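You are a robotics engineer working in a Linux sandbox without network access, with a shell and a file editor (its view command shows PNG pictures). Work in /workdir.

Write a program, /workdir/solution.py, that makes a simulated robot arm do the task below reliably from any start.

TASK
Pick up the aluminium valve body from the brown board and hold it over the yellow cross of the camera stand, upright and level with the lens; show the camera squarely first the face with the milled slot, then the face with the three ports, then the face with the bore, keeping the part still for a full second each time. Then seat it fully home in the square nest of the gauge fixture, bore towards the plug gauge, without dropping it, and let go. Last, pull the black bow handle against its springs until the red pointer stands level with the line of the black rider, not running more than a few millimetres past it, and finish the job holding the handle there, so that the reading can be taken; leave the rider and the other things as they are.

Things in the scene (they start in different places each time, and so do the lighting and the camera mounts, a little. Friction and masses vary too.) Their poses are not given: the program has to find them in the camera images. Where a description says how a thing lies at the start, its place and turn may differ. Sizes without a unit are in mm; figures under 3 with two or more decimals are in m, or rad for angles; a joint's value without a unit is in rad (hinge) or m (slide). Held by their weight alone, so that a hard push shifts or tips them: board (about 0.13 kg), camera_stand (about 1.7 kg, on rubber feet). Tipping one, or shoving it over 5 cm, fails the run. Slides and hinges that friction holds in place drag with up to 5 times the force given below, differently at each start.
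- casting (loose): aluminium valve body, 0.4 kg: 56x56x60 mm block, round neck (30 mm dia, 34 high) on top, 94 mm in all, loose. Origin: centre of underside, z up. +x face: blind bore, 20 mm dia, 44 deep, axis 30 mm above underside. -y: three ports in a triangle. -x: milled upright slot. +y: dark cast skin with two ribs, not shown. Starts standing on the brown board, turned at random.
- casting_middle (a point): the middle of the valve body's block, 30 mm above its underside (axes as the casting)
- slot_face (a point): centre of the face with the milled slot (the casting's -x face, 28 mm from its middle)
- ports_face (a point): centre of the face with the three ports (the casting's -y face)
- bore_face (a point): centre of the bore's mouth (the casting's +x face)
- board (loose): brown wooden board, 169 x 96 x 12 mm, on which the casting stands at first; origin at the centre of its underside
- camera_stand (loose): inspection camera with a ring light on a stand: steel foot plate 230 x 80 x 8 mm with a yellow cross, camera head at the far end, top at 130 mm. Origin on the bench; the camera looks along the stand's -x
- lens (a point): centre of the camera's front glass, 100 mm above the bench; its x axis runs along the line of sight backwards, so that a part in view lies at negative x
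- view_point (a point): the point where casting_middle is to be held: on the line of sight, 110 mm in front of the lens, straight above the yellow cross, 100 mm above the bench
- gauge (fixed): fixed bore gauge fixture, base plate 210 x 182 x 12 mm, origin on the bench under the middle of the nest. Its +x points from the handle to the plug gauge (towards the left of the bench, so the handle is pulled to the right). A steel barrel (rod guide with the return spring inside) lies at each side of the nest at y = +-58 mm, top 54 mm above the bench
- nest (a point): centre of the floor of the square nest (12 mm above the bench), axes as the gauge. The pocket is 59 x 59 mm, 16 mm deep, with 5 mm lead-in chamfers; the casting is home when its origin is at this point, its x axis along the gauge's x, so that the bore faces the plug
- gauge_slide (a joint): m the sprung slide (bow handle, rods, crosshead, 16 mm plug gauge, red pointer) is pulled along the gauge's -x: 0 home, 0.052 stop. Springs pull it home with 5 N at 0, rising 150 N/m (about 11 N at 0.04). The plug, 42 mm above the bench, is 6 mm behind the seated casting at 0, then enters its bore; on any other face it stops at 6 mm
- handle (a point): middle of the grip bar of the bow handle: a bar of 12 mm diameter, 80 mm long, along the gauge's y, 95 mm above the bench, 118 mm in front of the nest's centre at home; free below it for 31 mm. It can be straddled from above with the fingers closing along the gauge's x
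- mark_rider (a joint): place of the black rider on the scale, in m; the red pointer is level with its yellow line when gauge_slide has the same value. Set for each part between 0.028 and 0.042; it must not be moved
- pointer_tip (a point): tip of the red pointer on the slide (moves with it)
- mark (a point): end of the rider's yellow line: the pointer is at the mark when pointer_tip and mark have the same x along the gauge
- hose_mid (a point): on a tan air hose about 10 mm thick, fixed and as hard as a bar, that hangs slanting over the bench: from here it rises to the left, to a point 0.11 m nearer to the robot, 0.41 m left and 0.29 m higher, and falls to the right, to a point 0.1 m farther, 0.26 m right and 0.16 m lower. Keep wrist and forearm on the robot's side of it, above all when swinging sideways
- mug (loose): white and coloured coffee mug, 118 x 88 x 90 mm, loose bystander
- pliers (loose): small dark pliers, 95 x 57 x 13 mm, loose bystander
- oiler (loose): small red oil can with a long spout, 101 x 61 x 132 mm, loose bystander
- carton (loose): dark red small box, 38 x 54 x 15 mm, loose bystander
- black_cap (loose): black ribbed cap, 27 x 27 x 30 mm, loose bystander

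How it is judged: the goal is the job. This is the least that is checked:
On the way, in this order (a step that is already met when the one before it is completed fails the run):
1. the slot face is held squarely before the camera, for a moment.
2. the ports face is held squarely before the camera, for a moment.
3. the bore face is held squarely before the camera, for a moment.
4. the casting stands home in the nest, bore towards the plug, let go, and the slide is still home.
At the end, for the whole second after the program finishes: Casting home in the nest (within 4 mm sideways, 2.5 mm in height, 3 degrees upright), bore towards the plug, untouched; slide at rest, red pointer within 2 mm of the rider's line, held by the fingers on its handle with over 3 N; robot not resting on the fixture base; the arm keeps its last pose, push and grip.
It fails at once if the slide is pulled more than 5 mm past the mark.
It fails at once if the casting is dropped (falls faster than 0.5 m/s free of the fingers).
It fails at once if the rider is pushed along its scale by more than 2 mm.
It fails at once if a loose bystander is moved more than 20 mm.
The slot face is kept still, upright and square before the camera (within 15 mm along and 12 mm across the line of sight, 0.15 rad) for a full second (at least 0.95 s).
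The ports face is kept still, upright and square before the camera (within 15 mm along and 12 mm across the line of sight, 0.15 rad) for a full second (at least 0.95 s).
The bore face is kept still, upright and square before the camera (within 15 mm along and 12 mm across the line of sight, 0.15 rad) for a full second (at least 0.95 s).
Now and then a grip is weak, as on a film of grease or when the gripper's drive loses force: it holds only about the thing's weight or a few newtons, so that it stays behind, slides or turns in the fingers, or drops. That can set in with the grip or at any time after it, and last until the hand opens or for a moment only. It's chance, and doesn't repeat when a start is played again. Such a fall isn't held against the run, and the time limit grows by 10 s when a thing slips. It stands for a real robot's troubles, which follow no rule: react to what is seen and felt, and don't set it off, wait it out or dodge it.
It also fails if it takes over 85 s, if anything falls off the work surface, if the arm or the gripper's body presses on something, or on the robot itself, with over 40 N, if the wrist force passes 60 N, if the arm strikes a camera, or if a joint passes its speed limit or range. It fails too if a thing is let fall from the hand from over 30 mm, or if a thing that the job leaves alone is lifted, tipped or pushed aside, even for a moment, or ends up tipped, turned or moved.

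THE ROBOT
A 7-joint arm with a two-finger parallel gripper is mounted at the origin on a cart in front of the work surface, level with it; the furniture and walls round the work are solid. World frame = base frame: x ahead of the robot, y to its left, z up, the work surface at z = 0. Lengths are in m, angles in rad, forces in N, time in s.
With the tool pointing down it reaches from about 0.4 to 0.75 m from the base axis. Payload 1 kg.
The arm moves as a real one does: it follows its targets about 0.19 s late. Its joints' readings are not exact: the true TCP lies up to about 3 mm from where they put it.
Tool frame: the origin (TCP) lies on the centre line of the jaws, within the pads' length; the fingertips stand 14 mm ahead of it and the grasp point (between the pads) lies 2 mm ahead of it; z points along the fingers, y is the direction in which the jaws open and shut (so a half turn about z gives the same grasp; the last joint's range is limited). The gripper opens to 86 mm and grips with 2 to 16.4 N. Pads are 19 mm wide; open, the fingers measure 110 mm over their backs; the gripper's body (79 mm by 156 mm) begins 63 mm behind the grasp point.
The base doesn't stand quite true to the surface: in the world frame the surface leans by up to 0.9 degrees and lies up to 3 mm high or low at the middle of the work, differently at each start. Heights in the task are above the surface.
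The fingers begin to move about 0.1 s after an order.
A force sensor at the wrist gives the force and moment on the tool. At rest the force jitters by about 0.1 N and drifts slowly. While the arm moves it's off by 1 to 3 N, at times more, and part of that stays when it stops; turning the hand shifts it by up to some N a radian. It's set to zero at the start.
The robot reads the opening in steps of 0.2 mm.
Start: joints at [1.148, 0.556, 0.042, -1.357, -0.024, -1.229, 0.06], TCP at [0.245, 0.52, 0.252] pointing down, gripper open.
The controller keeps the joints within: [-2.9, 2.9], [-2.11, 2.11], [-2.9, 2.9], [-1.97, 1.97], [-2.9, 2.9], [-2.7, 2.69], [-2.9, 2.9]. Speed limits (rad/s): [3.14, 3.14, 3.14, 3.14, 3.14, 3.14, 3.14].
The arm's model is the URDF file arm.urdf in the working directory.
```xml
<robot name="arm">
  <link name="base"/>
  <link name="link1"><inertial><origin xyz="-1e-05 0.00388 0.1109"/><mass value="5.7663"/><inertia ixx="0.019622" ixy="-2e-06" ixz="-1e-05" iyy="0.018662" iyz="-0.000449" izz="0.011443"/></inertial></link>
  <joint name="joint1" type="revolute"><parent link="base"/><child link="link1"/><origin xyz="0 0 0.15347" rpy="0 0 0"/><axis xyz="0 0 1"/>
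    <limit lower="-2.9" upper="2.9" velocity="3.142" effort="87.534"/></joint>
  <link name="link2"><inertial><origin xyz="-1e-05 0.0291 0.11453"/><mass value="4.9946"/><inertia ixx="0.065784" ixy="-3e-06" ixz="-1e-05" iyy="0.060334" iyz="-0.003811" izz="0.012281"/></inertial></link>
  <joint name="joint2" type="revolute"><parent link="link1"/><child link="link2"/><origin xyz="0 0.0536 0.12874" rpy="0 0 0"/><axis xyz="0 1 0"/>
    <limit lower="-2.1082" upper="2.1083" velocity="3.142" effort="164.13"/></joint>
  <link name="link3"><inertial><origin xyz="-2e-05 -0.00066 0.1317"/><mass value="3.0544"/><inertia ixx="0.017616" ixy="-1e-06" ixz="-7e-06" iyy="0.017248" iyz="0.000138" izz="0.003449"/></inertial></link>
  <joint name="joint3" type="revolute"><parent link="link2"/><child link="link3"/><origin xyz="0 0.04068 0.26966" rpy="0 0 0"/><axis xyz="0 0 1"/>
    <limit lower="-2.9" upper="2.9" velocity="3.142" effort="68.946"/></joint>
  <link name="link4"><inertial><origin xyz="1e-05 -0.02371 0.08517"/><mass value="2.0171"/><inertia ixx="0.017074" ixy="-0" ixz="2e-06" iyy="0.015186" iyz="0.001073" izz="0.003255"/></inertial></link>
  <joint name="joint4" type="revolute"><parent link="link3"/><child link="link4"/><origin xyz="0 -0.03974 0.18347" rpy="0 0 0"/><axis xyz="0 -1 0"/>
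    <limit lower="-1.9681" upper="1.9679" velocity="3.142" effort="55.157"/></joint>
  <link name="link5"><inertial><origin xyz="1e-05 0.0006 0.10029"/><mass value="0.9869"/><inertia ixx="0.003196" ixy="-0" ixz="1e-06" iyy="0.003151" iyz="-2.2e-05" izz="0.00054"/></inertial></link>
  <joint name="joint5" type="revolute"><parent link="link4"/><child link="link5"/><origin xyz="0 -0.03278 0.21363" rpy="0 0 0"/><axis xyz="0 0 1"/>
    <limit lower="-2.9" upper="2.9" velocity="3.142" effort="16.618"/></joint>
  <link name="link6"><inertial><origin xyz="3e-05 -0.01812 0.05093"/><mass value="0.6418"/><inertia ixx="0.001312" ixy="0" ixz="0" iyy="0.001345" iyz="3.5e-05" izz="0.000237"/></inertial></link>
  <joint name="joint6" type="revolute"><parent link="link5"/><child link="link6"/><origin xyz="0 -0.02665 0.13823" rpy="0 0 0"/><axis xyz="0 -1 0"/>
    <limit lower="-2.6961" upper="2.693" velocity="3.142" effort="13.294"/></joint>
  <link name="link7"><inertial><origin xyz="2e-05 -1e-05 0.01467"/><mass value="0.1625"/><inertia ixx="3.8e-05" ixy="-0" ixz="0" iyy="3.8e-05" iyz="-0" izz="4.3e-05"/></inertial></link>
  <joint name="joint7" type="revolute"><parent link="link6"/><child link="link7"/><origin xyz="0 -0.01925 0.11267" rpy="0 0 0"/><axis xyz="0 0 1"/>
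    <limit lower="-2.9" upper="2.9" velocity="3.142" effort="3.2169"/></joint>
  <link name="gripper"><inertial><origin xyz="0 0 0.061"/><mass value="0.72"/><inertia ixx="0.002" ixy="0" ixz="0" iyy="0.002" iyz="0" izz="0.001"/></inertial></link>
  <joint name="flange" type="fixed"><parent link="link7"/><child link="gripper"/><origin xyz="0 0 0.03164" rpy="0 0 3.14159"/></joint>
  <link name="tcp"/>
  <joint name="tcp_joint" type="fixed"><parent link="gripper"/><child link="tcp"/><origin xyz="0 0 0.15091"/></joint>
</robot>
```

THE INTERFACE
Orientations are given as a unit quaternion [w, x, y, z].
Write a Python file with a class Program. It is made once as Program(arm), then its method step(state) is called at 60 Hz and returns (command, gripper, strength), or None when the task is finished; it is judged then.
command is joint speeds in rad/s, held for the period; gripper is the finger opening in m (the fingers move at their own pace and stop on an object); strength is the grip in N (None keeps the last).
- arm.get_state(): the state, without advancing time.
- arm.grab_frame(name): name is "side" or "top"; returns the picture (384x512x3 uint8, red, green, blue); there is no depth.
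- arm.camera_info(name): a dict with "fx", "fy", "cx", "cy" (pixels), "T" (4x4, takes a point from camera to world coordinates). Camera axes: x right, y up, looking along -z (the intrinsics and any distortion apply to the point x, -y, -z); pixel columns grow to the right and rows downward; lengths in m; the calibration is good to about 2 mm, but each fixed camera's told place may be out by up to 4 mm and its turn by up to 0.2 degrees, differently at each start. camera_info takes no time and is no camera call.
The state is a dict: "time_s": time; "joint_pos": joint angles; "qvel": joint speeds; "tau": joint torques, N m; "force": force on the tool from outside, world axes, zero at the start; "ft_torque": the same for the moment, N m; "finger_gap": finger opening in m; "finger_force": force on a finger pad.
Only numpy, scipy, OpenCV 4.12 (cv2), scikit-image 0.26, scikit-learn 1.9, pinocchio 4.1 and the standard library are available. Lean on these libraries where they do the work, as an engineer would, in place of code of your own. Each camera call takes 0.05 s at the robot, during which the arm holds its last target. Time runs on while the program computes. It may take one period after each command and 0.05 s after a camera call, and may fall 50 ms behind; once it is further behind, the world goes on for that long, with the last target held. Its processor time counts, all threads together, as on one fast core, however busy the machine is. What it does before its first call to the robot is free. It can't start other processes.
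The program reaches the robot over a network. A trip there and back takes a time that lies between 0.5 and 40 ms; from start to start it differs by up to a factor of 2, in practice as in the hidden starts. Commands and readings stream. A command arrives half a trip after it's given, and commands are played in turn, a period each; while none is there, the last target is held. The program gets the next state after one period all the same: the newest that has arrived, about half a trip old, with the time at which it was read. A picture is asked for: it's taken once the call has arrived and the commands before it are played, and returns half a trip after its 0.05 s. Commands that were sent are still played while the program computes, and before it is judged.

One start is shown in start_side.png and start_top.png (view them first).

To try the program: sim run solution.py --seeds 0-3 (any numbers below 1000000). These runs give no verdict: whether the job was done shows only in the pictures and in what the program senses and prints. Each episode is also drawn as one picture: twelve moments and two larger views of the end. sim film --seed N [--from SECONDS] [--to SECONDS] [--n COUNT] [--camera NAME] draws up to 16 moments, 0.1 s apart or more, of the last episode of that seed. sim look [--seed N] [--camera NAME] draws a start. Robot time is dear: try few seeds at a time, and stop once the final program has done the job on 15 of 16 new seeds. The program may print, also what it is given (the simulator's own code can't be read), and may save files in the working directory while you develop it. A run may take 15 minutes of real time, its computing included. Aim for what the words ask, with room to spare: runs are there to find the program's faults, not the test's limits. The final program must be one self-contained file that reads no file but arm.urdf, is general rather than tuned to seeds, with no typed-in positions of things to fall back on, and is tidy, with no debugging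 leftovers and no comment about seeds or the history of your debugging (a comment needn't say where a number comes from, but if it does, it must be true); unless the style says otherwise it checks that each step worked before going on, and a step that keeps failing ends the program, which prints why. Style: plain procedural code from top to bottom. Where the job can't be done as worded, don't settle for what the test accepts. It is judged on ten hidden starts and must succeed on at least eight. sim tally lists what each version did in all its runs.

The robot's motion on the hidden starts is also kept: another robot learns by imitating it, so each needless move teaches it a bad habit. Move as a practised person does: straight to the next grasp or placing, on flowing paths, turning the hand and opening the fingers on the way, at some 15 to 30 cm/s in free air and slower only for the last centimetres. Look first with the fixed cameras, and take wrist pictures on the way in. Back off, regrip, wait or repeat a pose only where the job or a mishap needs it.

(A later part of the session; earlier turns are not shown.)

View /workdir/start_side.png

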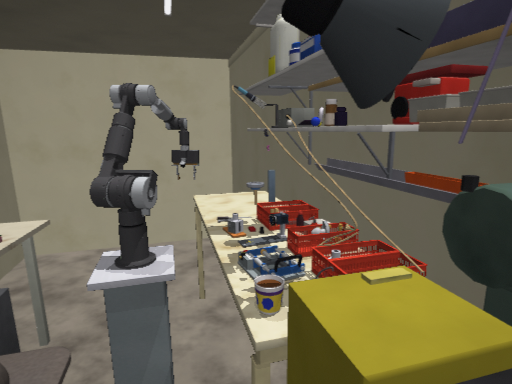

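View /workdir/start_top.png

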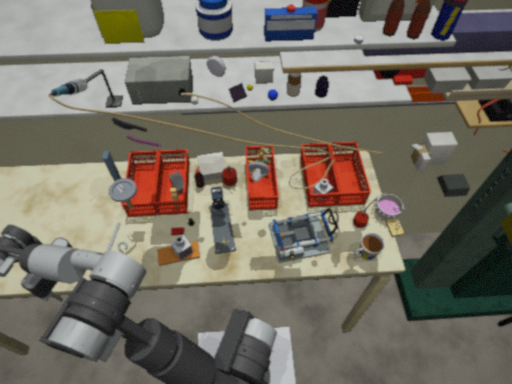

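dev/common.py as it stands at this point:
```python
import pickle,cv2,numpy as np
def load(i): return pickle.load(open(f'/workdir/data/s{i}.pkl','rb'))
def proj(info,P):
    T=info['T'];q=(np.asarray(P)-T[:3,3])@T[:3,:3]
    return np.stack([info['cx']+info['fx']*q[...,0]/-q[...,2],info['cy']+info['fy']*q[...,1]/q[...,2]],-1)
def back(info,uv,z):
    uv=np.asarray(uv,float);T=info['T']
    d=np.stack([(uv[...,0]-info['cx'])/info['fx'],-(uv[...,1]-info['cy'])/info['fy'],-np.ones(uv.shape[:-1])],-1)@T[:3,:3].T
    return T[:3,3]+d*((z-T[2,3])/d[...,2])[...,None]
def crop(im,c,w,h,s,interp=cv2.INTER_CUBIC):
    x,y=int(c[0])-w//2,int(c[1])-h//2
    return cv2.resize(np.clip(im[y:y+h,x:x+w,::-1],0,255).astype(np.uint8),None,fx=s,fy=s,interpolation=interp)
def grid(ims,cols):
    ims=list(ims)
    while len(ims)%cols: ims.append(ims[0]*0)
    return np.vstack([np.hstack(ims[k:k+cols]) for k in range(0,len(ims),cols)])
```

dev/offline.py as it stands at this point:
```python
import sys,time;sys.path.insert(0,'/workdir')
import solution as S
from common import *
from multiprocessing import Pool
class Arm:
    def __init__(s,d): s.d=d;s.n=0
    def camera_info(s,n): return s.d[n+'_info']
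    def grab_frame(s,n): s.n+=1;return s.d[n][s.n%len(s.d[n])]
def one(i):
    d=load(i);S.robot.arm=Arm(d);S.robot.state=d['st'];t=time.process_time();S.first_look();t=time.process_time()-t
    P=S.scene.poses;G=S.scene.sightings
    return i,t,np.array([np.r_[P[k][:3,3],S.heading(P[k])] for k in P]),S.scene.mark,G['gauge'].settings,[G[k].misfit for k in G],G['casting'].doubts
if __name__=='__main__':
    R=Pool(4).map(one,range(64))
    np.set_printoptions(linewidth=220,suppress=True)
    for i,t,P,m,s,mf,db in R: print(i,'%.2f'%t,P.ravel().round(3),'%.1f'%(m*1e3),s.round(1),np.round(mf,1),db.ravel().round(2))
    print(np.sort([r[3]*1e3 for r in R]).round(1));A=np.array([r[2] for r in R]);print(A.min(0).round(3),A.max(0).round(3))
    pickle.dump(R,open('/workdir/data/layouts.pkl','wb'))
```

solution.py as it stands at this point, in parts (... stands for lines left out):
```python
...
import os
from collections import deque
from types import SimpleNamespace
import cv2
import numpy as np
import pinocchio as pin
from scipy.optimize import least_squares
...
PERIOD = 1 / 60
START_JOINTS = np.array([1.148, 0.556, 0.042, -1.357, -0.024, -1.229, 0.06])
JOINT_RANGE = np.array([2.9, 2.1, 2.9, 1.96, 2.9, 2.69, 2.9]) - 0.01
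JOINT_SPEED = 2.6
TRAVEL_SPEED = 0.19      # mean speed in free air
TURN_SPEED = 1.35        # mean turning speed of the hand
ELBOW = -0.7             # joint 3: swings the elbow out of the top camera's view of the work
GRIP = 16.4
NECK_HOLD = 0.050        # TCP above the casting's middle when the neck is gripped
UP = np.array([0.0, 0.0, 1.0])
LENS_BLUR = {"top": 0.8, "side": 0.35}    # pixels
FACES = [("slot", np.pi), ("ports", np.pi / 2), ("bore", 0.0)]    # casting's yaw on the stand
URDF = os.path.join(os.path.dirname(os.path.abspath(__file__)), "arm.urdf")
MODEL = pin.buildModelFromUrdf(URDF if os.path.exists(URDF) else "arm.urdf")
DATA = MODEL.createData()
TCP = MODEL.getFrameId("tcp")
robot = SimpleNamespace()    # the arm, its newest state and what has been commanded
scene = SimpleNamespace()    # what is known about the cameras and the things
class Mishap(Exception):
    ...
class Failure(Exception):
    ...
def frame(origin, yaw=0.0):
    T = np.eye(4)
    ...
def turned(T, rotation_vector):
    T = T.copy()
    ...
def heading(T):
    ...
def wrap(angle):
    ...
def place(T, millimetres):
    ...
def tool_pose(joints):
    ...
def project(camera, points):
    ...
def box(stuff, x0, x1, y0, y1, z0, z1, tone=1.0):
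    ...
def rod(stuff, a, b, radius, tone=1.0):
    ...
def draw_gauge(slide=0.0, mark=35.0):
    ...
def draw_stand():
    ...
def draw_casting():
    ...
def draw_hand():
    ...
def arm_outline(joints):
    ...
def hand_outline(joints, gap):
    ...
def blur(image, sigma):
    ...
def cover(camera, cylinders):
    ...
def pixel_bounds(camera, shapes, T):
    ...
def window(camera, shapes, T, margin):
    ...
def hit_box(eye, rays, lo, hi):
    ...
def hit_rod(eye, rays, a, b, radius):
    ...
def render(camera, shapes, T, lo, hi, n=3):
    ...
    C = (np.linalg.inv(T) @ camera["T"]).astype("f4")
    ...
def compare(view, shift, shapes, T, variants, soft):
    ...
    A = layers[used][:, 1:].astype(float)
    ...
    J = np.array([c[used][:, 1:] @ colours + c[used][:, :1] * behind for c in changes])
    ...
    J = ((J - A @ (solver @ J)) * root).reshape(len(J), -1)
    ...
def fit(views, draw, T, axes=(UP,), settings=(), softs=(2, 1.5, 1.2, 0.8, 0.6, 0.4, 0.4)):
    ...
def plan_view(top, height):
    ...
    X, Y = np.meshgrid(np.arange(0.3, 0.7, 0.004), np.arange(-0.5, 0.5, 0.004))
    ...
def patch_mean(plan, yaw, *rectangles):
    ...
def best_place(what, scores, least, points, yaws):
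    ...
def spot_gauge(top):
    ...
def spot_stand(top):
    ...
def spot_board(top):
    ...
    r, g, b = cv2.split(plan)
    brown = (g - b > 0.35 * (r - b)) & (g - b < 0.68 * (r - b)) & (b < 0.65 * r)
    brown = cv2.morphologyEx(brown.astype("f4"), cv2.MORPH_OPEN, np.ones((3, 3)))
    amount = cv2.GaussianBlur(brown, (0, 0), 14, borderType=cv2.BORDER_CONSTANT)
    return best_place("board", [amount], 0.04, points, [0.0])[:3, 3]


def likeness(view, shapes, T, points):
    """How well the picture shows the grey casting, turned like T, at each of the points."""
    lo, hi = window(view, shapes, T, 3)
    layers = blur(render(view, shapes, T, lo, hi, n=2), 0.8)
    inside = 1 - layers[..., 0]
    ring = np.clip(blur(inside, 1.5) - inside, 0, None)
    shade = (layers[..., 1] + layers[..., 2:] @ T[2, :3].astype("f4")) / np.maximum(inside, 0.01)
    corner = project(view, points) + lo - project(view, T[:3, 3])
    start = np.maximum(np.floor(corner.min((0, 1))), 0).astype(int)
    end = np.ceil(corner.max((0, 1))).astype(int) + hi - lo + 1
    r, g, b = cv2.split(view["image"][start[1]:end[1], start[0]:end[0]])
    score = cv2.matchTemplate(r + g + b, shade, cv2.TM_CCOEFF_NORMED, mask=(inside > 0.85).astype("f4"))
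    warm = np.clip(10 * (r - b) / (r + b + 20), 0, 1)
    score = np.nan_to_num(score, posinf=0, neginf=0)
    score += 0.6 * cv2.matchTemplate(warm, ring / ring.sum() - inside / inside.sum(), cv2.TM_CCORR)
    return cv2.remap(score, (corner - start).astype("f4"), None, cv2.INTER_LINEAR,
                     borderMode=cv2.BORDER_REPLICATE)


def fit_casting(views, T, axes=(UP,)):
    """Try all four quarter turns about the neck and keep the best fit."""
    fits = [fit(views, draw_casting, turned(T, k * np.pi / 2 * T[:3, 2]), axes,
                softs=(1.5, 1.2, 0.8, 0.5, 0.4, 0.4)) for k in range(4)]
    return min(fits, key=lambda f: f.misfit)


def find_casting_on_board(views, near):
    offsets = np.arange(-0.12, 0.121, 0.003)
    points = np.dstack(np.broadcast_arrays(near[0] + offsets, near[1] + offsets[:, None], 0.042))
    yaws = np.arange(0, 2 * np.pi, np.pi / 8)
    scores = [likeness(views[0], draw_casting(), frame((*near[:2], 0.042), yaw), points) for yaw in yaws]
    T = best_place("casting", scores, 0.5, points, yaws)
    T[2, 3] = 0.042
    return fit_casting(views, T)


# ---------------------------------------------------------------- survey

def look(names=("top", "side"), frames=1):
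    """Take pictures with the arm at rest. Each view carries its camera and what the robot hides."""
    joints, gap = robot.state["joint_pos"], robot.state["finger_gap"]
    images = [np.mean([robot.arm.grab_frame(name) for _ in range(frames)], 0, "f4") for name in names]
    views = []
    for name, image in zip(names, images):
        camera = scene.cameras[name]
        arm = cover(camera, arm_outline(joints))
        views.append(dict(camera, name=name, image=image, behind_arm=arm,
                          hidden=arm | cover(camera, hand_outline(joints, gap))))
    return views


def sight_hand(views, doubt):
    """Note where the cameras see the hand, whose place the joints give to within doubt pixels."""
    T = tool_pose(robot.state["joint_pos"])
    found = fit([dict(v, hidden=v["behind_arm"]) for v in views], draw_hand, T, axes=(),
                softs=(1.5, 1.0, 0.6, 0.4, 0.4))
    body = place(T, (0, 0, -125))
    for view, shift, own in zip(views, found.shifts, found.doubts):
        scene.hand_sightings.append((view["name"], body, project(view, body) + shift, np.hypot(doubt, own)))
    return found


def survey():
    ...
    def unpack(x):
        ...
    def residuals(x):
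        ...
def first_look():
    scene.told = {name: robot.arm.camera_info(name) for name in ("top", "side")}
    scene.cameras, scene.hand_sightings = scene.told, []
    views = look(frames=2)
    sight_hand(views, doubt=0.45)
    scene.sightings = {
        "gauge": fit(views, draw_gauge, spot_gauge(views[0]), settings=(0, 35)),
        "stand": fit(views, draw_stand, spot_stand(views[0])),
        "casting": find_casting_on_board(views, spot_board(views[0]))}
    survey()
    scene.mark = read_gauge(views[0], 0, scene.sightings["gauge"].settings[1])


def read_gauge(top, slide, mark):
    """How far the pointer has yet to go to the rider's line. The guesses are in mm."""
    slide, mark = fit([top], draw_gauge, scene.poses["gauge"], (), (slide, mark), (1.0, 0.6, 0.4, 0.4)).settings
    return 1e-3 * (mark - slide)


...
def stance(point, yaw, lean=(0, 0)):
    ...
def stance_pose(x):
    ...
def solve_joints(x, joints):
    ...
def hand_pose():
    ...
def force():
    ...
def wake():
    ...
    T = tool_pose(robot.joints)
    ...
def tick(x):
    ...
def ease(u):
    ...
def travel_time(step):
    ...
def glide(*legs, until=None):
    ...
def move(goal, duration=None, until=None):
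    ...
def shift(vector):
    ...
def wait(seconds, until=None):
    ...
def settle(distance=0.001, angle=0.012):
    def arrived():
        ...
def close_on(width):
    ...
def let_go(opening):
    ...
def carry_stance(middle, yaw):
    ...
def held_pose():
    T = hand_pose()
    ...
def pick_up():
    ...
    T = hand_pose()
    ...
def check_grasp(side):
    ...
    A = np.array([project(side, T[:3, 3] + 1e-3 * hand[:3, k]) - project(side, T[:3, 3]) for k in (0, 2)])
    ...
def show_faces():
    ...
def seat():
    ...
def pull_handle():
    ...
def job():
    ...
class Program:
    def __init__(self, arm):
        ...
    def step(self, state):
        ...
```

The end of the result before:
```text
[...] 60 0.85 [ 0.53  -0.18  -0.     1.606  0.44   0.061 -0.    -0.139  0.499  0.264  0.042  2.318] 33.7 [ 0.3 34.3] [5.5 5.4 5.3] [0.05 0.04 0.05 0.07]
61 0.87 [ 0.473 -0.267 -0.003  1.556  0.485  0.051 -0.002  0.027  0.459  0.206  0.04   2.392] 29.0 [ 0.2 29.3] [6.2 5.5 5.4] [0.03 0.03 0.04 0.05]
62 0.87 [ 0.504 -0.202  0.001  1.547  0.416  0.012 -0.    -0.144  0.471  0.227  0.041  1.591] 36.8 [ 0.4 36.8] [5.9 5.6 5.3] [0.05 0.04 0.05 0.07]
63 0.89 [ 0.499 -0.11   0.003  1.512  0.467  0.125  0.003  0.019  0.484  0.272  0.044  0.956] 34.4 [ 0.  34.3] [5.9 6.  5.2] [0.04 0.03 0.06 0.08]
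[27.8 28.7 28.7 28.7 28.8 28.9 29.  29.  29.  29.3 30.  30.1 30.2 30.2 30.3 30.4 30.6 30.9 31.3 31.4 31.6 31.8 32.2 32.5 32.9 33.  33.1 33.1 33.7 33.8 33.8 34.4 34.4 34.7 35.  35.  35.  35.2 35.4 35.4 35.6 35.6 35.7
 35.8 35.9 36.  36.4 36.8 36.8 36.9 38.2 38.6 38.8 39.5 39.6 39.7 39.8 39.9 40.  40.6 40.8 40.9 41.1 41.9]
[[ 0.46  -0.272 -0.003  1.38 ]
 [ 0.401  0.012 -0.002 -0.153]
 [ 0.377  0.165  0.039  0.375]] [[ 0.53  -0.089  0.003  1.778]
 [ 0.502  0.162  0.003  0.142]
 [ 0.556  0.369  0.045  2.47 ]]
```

```bash
cd /workdir && cat > dev/dbg.py <<'E'
import sys;sys.path.insert(0,'/workdir')
import solution as S
from common import *
def up(a,s): return cv2.resize(np.clip(a[...,::-1],0,255).astype(np.uint8),None,fx=s,fy=s,interpolation=cv2.INTER_NEAREST)
def overlay(v,shapes,T,shift=(0,0),w=40,h=40,s=8,c=None):
    cam=dict(v,cx=v['cx']+shift[0],cy=v['cy']+shift[1]);u=S.project(cam,T[:3,3] if c is None else c).astype(int)-[w//2,h//2];u=np.clip(u,0,(512-w,384-h))
    im=cv2.resize(np.clip(v['image'][u[1]:u[1]+h,u[0]:u[0]+w,::-1],0,255).astype('u1'),None,fx=s,fy=s,interpolation=cv2.INTER_CUBIC)
    big=dict(cam,fx=cam['fx']*s,fy=cam['fy']*s,cx=(cam['cx']-u[0]+.5)*s-.5,cy=(cam['cy']-u[1]+.5)*s-.5)
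    L=S.render(big,shapes,T,np.array([0,0]),np.array([w*s,h*s]),1)
    e=(np.abs(np.diff(L,axis=0,append=L[-1:])).sum(2)+np.abs(np.diff(L,axis=1,append=L[:,-1:])).sum(2))>.35
    im[e]=(im[e]*.4+np.array([0,150,0])).astype('u1');return im
E
cat > dev/d1.py <<'E'
from dbg import *
from offline import Arm
o=[];o2=[]
for i in (30,44,25,52,31,20,57,16):
    d=load(i);S.robot.arm=Arm(d);S.robot.state=d['st'];S.first_look();S.scene.cameras=S.scene.told;V=S.look(frames=3)
    if len(o)<8: f=S.scene.sightings['casting'];o+=[overlay(v,S.draw_casting(),f.T,s,40,40,6) for v,s in zip(V,f.shifts)]
    else: f=S.scene.sightings['gauge'];o2+=[overlay(V[0],S.draw_gauge(*f.settings),f.T,f.shifts[0],80,60,12,S.place(f.T,(0,10,40)))]
cv2.imwrite('/tmp/g.png',np.vstack([grid(o,8),grid(o2,2)]))
E
python3 dev/d1.py
```

View /tmp/g.png

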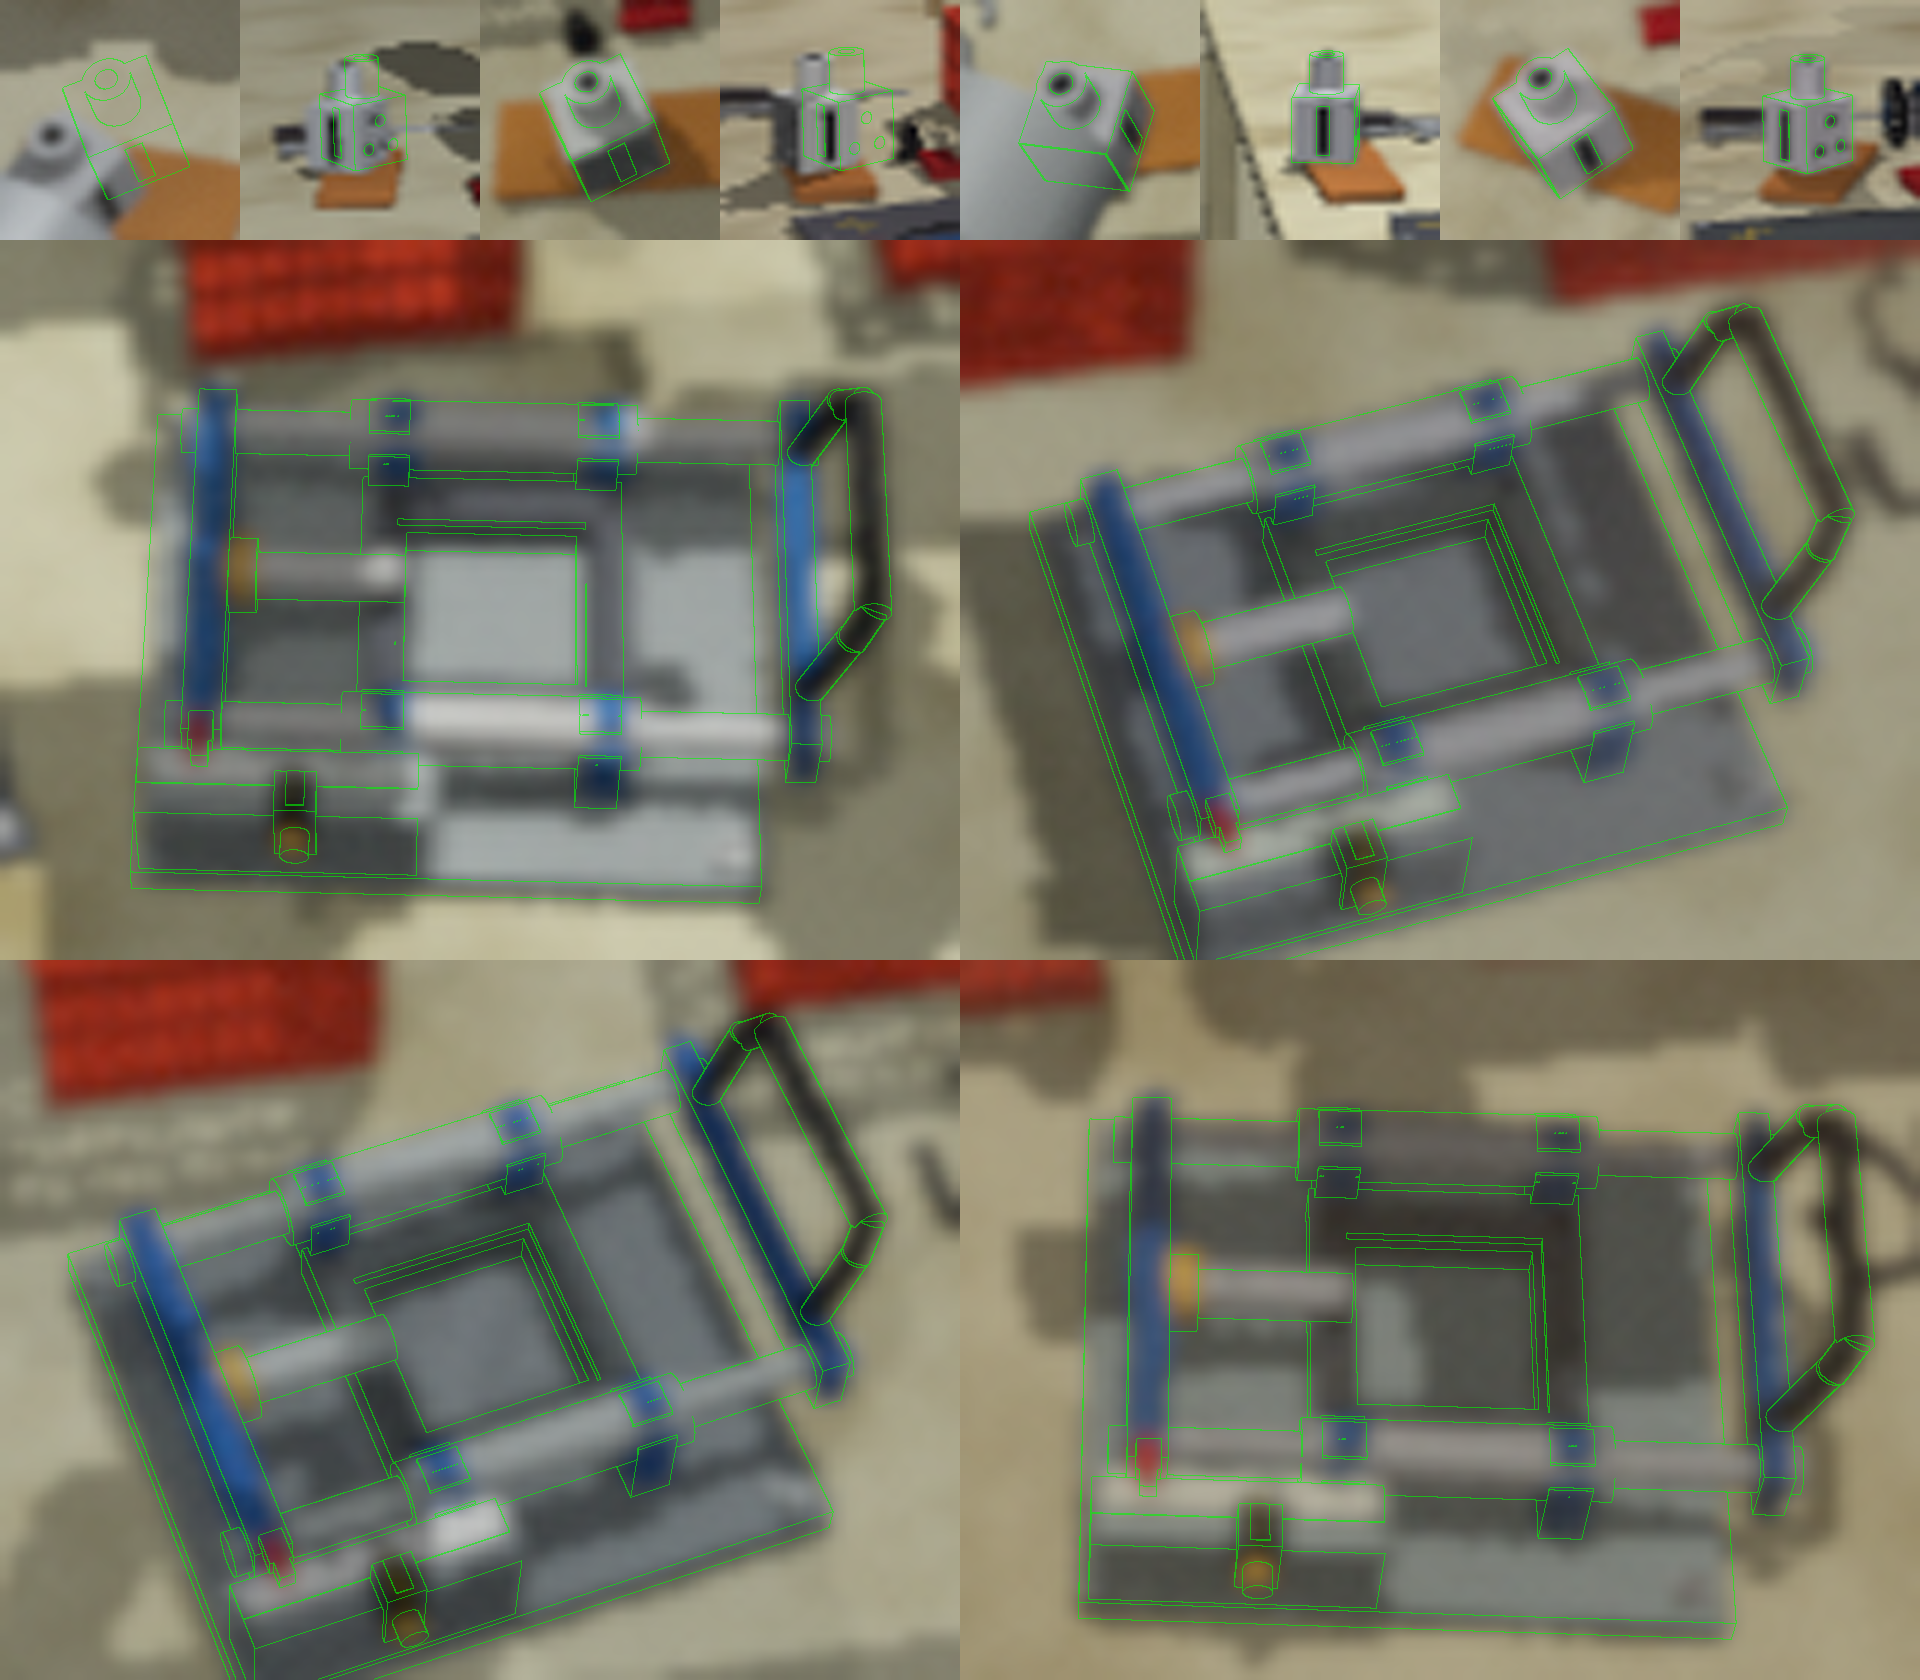

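```bash
cd /workdir && python3 - <<'E'
s=open('solution.py').read()
a=s.index('def likeness');b=s.index('# ---------------------------------------------------------------- survey')
s=s[:a]+'''def likeness(view, shapes, T, points):
    """How well the picture shows the grey casting, turned like T, at each of the points."""
    lo, hi = window(view, shapes, T, 3)
    layers = blur(render(view, shapes, T, lo, hi, n=2), 0.8)
    inside = 1 - layers[..., 0]
    core, ring = (inside > 0.85).astype("f4"), np.clip(blur(inside, 1.5) - inside, 0, None)
    shade = core * (layers[..., 1] + layers[..., 2:] @ T[2, :3].astype("f4"))
    corner = project(view, points) + lo - project(view, T[:3, 3])
    start = np.maximum(np.floor(corner.min((0, 1))), 0).astype(int)
    end = np.ceil(corner.max((0, 1))).astype(int) + hi - lo + 1
    part = np.s_[start[1]:end[1], start[0]:end[0]]
    r, g, b = cv2.split(view["image"][part])
    free = (~view["hidden"][part]).astype("f4")
    light, warm = (r + g + b) / 384 - 1, np.clip(10 * (r - b) / (r + b + 20), 0, 1)

    def mean(image, template, weight=core):
        return cv2.matchTemplate(image * free, template / weight.sum(), cv2.TM_CCORR)

    seen = mean(1, core) + 1e-3
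    m_light, m_shade = mean(light, core), mean(1, shade)
    both = mean(light, shade) - m_light * m_shade / seen
    spread = (mean(light ** 2, core) - m_light ** 2 / seen) * (mean(1, shade ** 2) - m_shade ** 2 / seen)
    score = seen * both / np.sqrt(np.abs(spread) + 1e-5) + 0.6 * (1 - seen)
    score += 0.6 * (mean(warm, ring, ring) - mean(warm, core))
    return cv2.remap(score, (corner - start).astype("f4"), None, cv2.INTER_LINEAR,
                     borderMode=cv2.BORDER_REPLICATE)


def fit_casting(views, T, axes=(UP,)):
    """Try all four quarter turns about the neck and keep the best fit."""
    fits = [fit(views, draw_casting, turned(T, k * np.pi / 2 * T[:3, 2]), axes,
                softs=(0.8, 0.6, 0.4, 0.4, 0.4)) for k in range(4)]
    print(np.sort([f.misfit for f in fits]).round(2),end=' ')
    return min(fits, key=lambda f: f.misfit)


def find_casting_on_board(views, near):
    offsets = np.arange(-0.12, 0.121, 0.003)
    points = np.dstack(np.broadcast_arrays(near[0] + offsets, near[1] + offsets[:, None], near[2] + 0.042))
    yaws = np.arange(0, 2 * np.pi, np.pi / 8)
    scores = [sum(likeness(view, draw_casting(), frame(near + 0.042 * UP, yaw), points) for view in views)
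              for yaw in yaws]
    print('%.2f'%np.max(scores),end=' ')
    T = best_place("casting", scores, 0.5, points, yaws)
    T[2, 3] = 0.042
    return fit_casting(views, T)


'''+s[b:]
s=s.replace('''    scene.sightings = {
        "gauge": fit(views, draw_gauge, spot_gauge(views[0]), settings=(0, 35)),
        "stand": fit(views, draw_stand, spot_stand(views[0])),
        "casting": find_casting_on_board(views, spot_board(views[0]))}
    survey()
''','''    scene.sightings = {"gauge": fit([by_colour(v) for v in views], draw_gauge, spot_gauge(views[0]), settings=(0, 35)),
                       "stand": fit(views, draw_stand, spot_stand(views[0]))}
    survey()
    views = [dict(view, **scene.cameras[view["name"]]) for view in views]
    board = spot_board(views[0]) + scene.poses["stand"][2, 3] * UP
    scene.sightings["casting"] = find_casting_on_board(views, board)
    survey()
''')
s=s.replace('''def sight_hand(''','''GREY=0.3
def by_colour(view):
    """Shadows change brightness more than colour, so most of the brightness is taken out."""
    return dict(view, image=view["image"] - (1 - GREY) * view["image"].mean(2, keepdims=True))


def sight_hand(''').replace('fit([top], draw_gauge','fit([by_colour(top)], draw_gauge')
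open('solution.py','w').write(s)
E
cat > dev/d2.py <<'E'
from dbg import *
from offline import Arm,Pool
import io,contextlib
def one(i):
    d=load(i);S.robot.arm=Arm(d);S.robot.state=d['st'];o=[];f=io.StringIO()
    with contextlib.redirect_stdout(f): S.first_look()
    c=S.scene.sightings['casting'];txt=f'{i} {f.getvalue()} {S.heading(c.T):.2f} {c.shifts.ravel().round(1)} {c.doubts.max():.2f}'
    V=S.look(frames=2)
    for g in(1,.5,.3,.15,.05):
        S.GREY=g;f=S.fit([S.by_colour(V[0])],S.draw_gauge,S.scene.poses['gauge'],settings=(0,35),softs=(1.5,1,1,.6,.4,.4,.4));f2=S.fit([S.by_colour(V[0])],lambda m:S.draw_gauge(0,m),S.scene.poses['gauge'],settings=(35,),softs=(1.5,1,1,.6,.4,.4,.4))
        f3=S.fit([S.by_colour(V[1])],S.draw_gauge,S.scene.poses['gauge'],softs=(1.5,1,1,.6,.4,.4,.4))
        o.append([*f.settings,f2.settings[0],*f2.shifts[0],S.heading(f2.T),*f3.shifts[0],S.heading(f3.T)])
    S.GREY=.3
    return txt,o
R=Pool(4).map(one,range(64));print('\n'.join(r[0] for r in R));A=np.array([r[1] for r in R]);np.set_printoptions(linewidth=200,suppress=True,precision=3)
for k in range(5):
    a=A[:,k];m=a[:,2];print(k,'slide',a[:,0].mean().round(2),a[:,0].std().round(2),np.abs(a[:,0]).max().round(2),'diff-fixed',np.std(a[:,1]-a[:,0]-m).round(2),'marks',np.sort(m)[[0,1,2,3,-4,-3,-2,-1]],m.mean().round(2),'yaw top-side',np.std(a[:,5]-a[:,8]).round(4))
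    print('   vs .15',(a-A[:,3]).mean(0),(a-A[:,3]).std(0))
E
export OMP_NUM_THREADS=1 OPENBLAS_NUM_THREADS=1; python3 dev/d2.py
```

```text
0 2.56 [5.16 5.32 5.43 5.74]  1.24 [ 0.   0.2 -0.2 -0.2] 0.08
1 2.46 [5.28 5.48 5.61 5.84]  1.40 [ 0.6  0.  -0.  -0.6] 0.07
2 2.69 [5.42 5.6  5.69 5.89]  1.01 [0.5 0.1 0.1 0.1] 0.06
3 2.47 [5.35 5.65 5.68 5.9 ]  0.86 [ 0.6 -0.  -0.  -0.4] 0.06
4 2.63 [5.28 5.47 5.52 5.75]  0.86 [ 0.5  0.3 -0.2  0. ] 0.06
5 2.40 [5.51 5.67 5.77 5.99]  1.07 [-0.3 -0.5 -0.3 -0.9] 0.07
6 2.66 [5.13 5.26 5.38 5.61]  1.59 [ 0.4  0.   0.3 -0.9] 0.06
7 2.42 [5.26 5.56 5.61 5.66]  2.47 [ 1.2  0.3 -0.2  0.1] 0.05
8 2.60 [5.55 5.79 5.86 5.9 ]  1.72 [-0.1  0.7 -0.7 -0.8] 0.07
9 2.50 [5.41 5.64 5.76 6.03]  1.37 [ 0.7  1.3 -0.7  0.2] 0.06
10 2.57 [4.92 5.18 5.31 5.33]  2.04 [ 0.3  0.5 -0.9 -0.6] 0.05
11 2.75 [5.36 5.52 5.66 5.83]  1.11 [ 0.5 -0.   0.2  0.4] 0.07
12 2.54 [5.22 5.52 5.57 5.87]  0.85 [-0.2  0.9 -0.5  0.3] 0.07
13 2.48 [5.24 5.45 5.53 5.73]  0.75 [-0.3 -0.4  0.1 -0.7] 0.06
14 2.84 [5.27 5.59 5.64 5.69]  2.10 [-0.1  0.7 -0.3  0.2] 0.06
15 2.53 [5.31 5.37 5.51 5.7 ]  1.13 [ 0.9 -0.1  0.3 -0.3] 0.07
16 2.31 [5.27 5.47 5.55 5.74]  1.74 [-0.3  0.6 -0.9 -0.8] 0.08
17 2.80 [5.48 5.68 5.8  5.96]  1.54 [ 0.3  0.5 -0.3 -0.2] 0.08
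18 2.75 [5.45 5.63 5.73 5.84]  1.49 [ 0.4  0.1 -0.1 -0.8] 0.08
19 2.64 [5.18 5.34 5.46 5.71]  1.09 [ 0.2 -0.1 -0.1 -0.3] 0.07
20 2.49 [5.13 5.46 5.57 5.63]  2.21 [-0.3  0.3  0.3  0.5] 0.08
21 2.62 [5.32 5.44 5.51 5.72]  0.80 [ 0.6  0.7 -0.1  0.5] 0.06
22 2.73 [5.38 5.63 5.65 5.68]  2.31 [ 0.   0.7 -0.4  0.1] 0.05
23 2.35 [5.2  5.54 5.54 5.75]  0.63 [ 0.2  0.5 -0.7 -0.1] 0.05
24 2.67 [5.31 5.47 5.57 5.79]  1.13 [0.2 0.5 0.3 0.5] 0.06
25 2.27 [5.02 5.15 5.27 5.63]  1.33 [ 0.5  0.9 -0.4 -0.6] 0.07
26 2.53 [5.5  5.69 5.75 5.84]  1.61 [ 0.1 -0.3  0.1 -0.3] 0.09
27 2.67 [5.67 5.81 5.94 6.12]  1.15 [ 0.7  0.   0.4 -0.1] 0.11
28 2.49 [5.68 5.89 5.99 6.18]  1.78 [ 0.7 -0.5  0.3 -0.3] 0.08
29 2.55 [5.12 5.34 5.42 5.72]  0.92 [-0.9 -0.4 -0.1  0. ] 0.08
30 2.14 [4.96 5.14 5.24 5.58]  0.87 [-0.1  1.1 -0.3  0.5] 0.08
31 2.72 [5.61 5.76 5.92 6.06]  1.31 [ 0.1  0.3 -0.1 -0. ] 0.07
32 2.68 [5.37 5.53 5.65 5.82]  1.53 [ 0.2 -0.3  0.3 -0.4] 0.08
33 2.37 [5.32 5.47 5.62 5.96]  1.42 [-0.1  0.   0.  -0.1] 0.08
34 2.49 [5.09 5.33 5.42 5.43]  2.29 [ 0.6  0.7 -0.  -0.2] 0.05
35 2.61 [5.31 5.58 5.72 5.79]  1.95 [-0.6  0.5 -0.4 -0.4] 0.08
36 2.75 [5.37 5.48 5.65 5.88]  1.42 [-0.1  0.5  0.5  0. ] 0.07
37 2.70 [5.28 5.53 5.61 5.69]  2.04 [0.4 0.4 0.  0.1] 0.06
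38 2.51 [5.38 5.62 5.76 5.76]  1.93 [0.5 0.7 0.  0.6] 0.06
39 2.67 [5.12 5.31 5.42 5.57]  0.91 [-0.2  0.6 -0.7 -0.5] 0.05
40 2.67 [5.2  5.39 5.49 5.78]  1.20 [-0.3 -0.3  0.1  0.2] 0.05
41 2.59 [5.14 5.3  5.43 5.65]  1.50 [-0.1  0.9  0.6  0.7] 0.06
42 2.52 [5.37 5.52 5.65 5.84]  1.45 [ 0.9 -0.1  0.4  0.1] 0.08
43 2.47 [5.18 5.41 5.51 5.72]  1.66 [-0.5  0.1 -0.3 -0.7] 0.07
44 2.63 [5.4  5.64 5.71 5.82]  1.88 [ 0.1 -0.3 -0.1 -0.3] 0.08
45 2.58 [5.48 5.64 5.7  5.86]  1.27 [-0.7  0.7 -0.3  0.6] 0.10
46 2.80 [5.17 5.44 5.56 5.56]  1.99 [-0.   1.1 -0.4  0.1] 0.06
47 2.75 [5.22 5.47 5.56 5.75]  1.86 [0.8 0.2 0.1 0.4] 0.06
48 2.66 [5.02 5.26 5.37 5.42]  1.65 [ 0.3  0.7 -0.3  0.7] 0.06
49 2.46 [5.14 5.39 5.49 5.51]  2.07 [ 0.7  0.7 -0.4 -0.7] 0.05
50 2.40 [5.44 5.71 5.84 6.04]  1.37 [-0.7  0.4 -0.5 -0.5] 0.07
51 2.67 [5.52 5.77 5.87 5.89]  2.05 [ 0.4  1.  -0.4  0.5] 0.06
52 2.44 [5.03 5.36 5.42 5.72]  0.57 [-0.2  1.1 -0.6 -0.4] 0.06
53 2.84 [5.6  5.89 5.89 5.98]  2.33 [-0.4  1.  -0.3  0.1] 0.08
54 2.65 [5.37 5.54 5.63 5.89]  1.16 [ 0.3  0.3 -0.1 -0.3] 0.07
55 2.79 [5.37 5.65 5.69 5.75]  2.34 [ 0.4  0.1  0.3 -0.2] 0.06
56 2.65 [5.27 5.54 5.63 5.64]  2.14 [ 0.2  1.  -0.6 -0.3] 0.06
57 2.56 [5.46 5.68 5.77 5.8 ]  1.88 [0.9 0.  0.2 0.5] 0.11
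58 2.45 [4.95 5.11 5.26 5.57]  1.09 [ 0.4 -0.3  0.1 -0.5] 0.06
59 2.75 [5.43 5.66 5.78 5.82]  2.04 [-0.8  0.8 -0.3  0.2] 0.07
60 2.69 [5.22 5.45 5.52 5.59]  2.30 [1.  0.2 0.1 0. ] 0.07
61 2.65 [5.42 5.72 5.75 5.83]  2.39 [-0.1  0.4  0.2  0.1] 0.05
62 2.83 [5.34 5.59 5.68 5.81]  1.59 [0.8 0.8 0.2 0.8] 0.07
63 2.47 [5.16 5.28 5.38 5.68]  0.95 [-0.5  0.6 -0.5 -0.8] 0.08
0 slide 0.39 0.71 3.37 diff-fixed 0.43 marks [28.408 28.507 28.667 29.032 40.844 41.113 41.718 42.193] 34.5 yaw top-side 0.0054
   vs .15 [-0.137 -0.378 -0.214  0.007  0.024  0.    -0.057  0.156  0.   ] [0.624 0.767 0.671 0.119 0.063 0.003 0.161 0.221 0.004]
1 slide 0.42 0.58 2.77 diff-fixed 0.3 marks [28.588 28.608 29.09  29.09  40.956 41.191 41.677 41.874] 34.51 yaw top-side 0.0049
   vs .15 [-0.114 -0.327 -0.2    0.007  0.018  0.    -0.038  0.118  0.   ] [0.433 0.57  0.471 0.07  0.047 0.002 0.124 0.176 0.003]
2 slide 0.45 0.5 2.26 diff-fixed 0.23 marks [28.383 28.705 28.944 29.077 41.106 41.215 41.367 42.103] 34.55 yaw top-side 0.0051
   vs .15 [-0.081 -0.244 -0.167  0.003  0.014  0.    -0.025  0.067  0.   ] [0.295 0.416 0.323 0.034 0.029 0.001 0.063 0.085 0.002]
3 slide 0.53 0.47 1.95 diff-fixed 0.27 marks [28.482 28.751 28.863 29.034 41.132 41.16  41.346 42.279] 34.71 yaw top-side 0.0051
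   vs .15 [0. 0. 0. 0. 0. 0. 0. 0. 0.] [0. 0. 0. 0. 0. 0. 0. 0. 0.]
4 slide 0.57 0.51 1.73 diff-fixed 0.32 marks [28.366 28.706 28.722 29.446 41.341 41.466 42.052 42.436] 34.85 yaw top-side 0.006
   vs .15 [ 0.044  0.17   0.134 -0.003 -0.038 -0.     0.027 -0.064 -0.001] [0.215 0.362 0.386 0.022 0.038 0.001 0.082 0.082 0.003]
```

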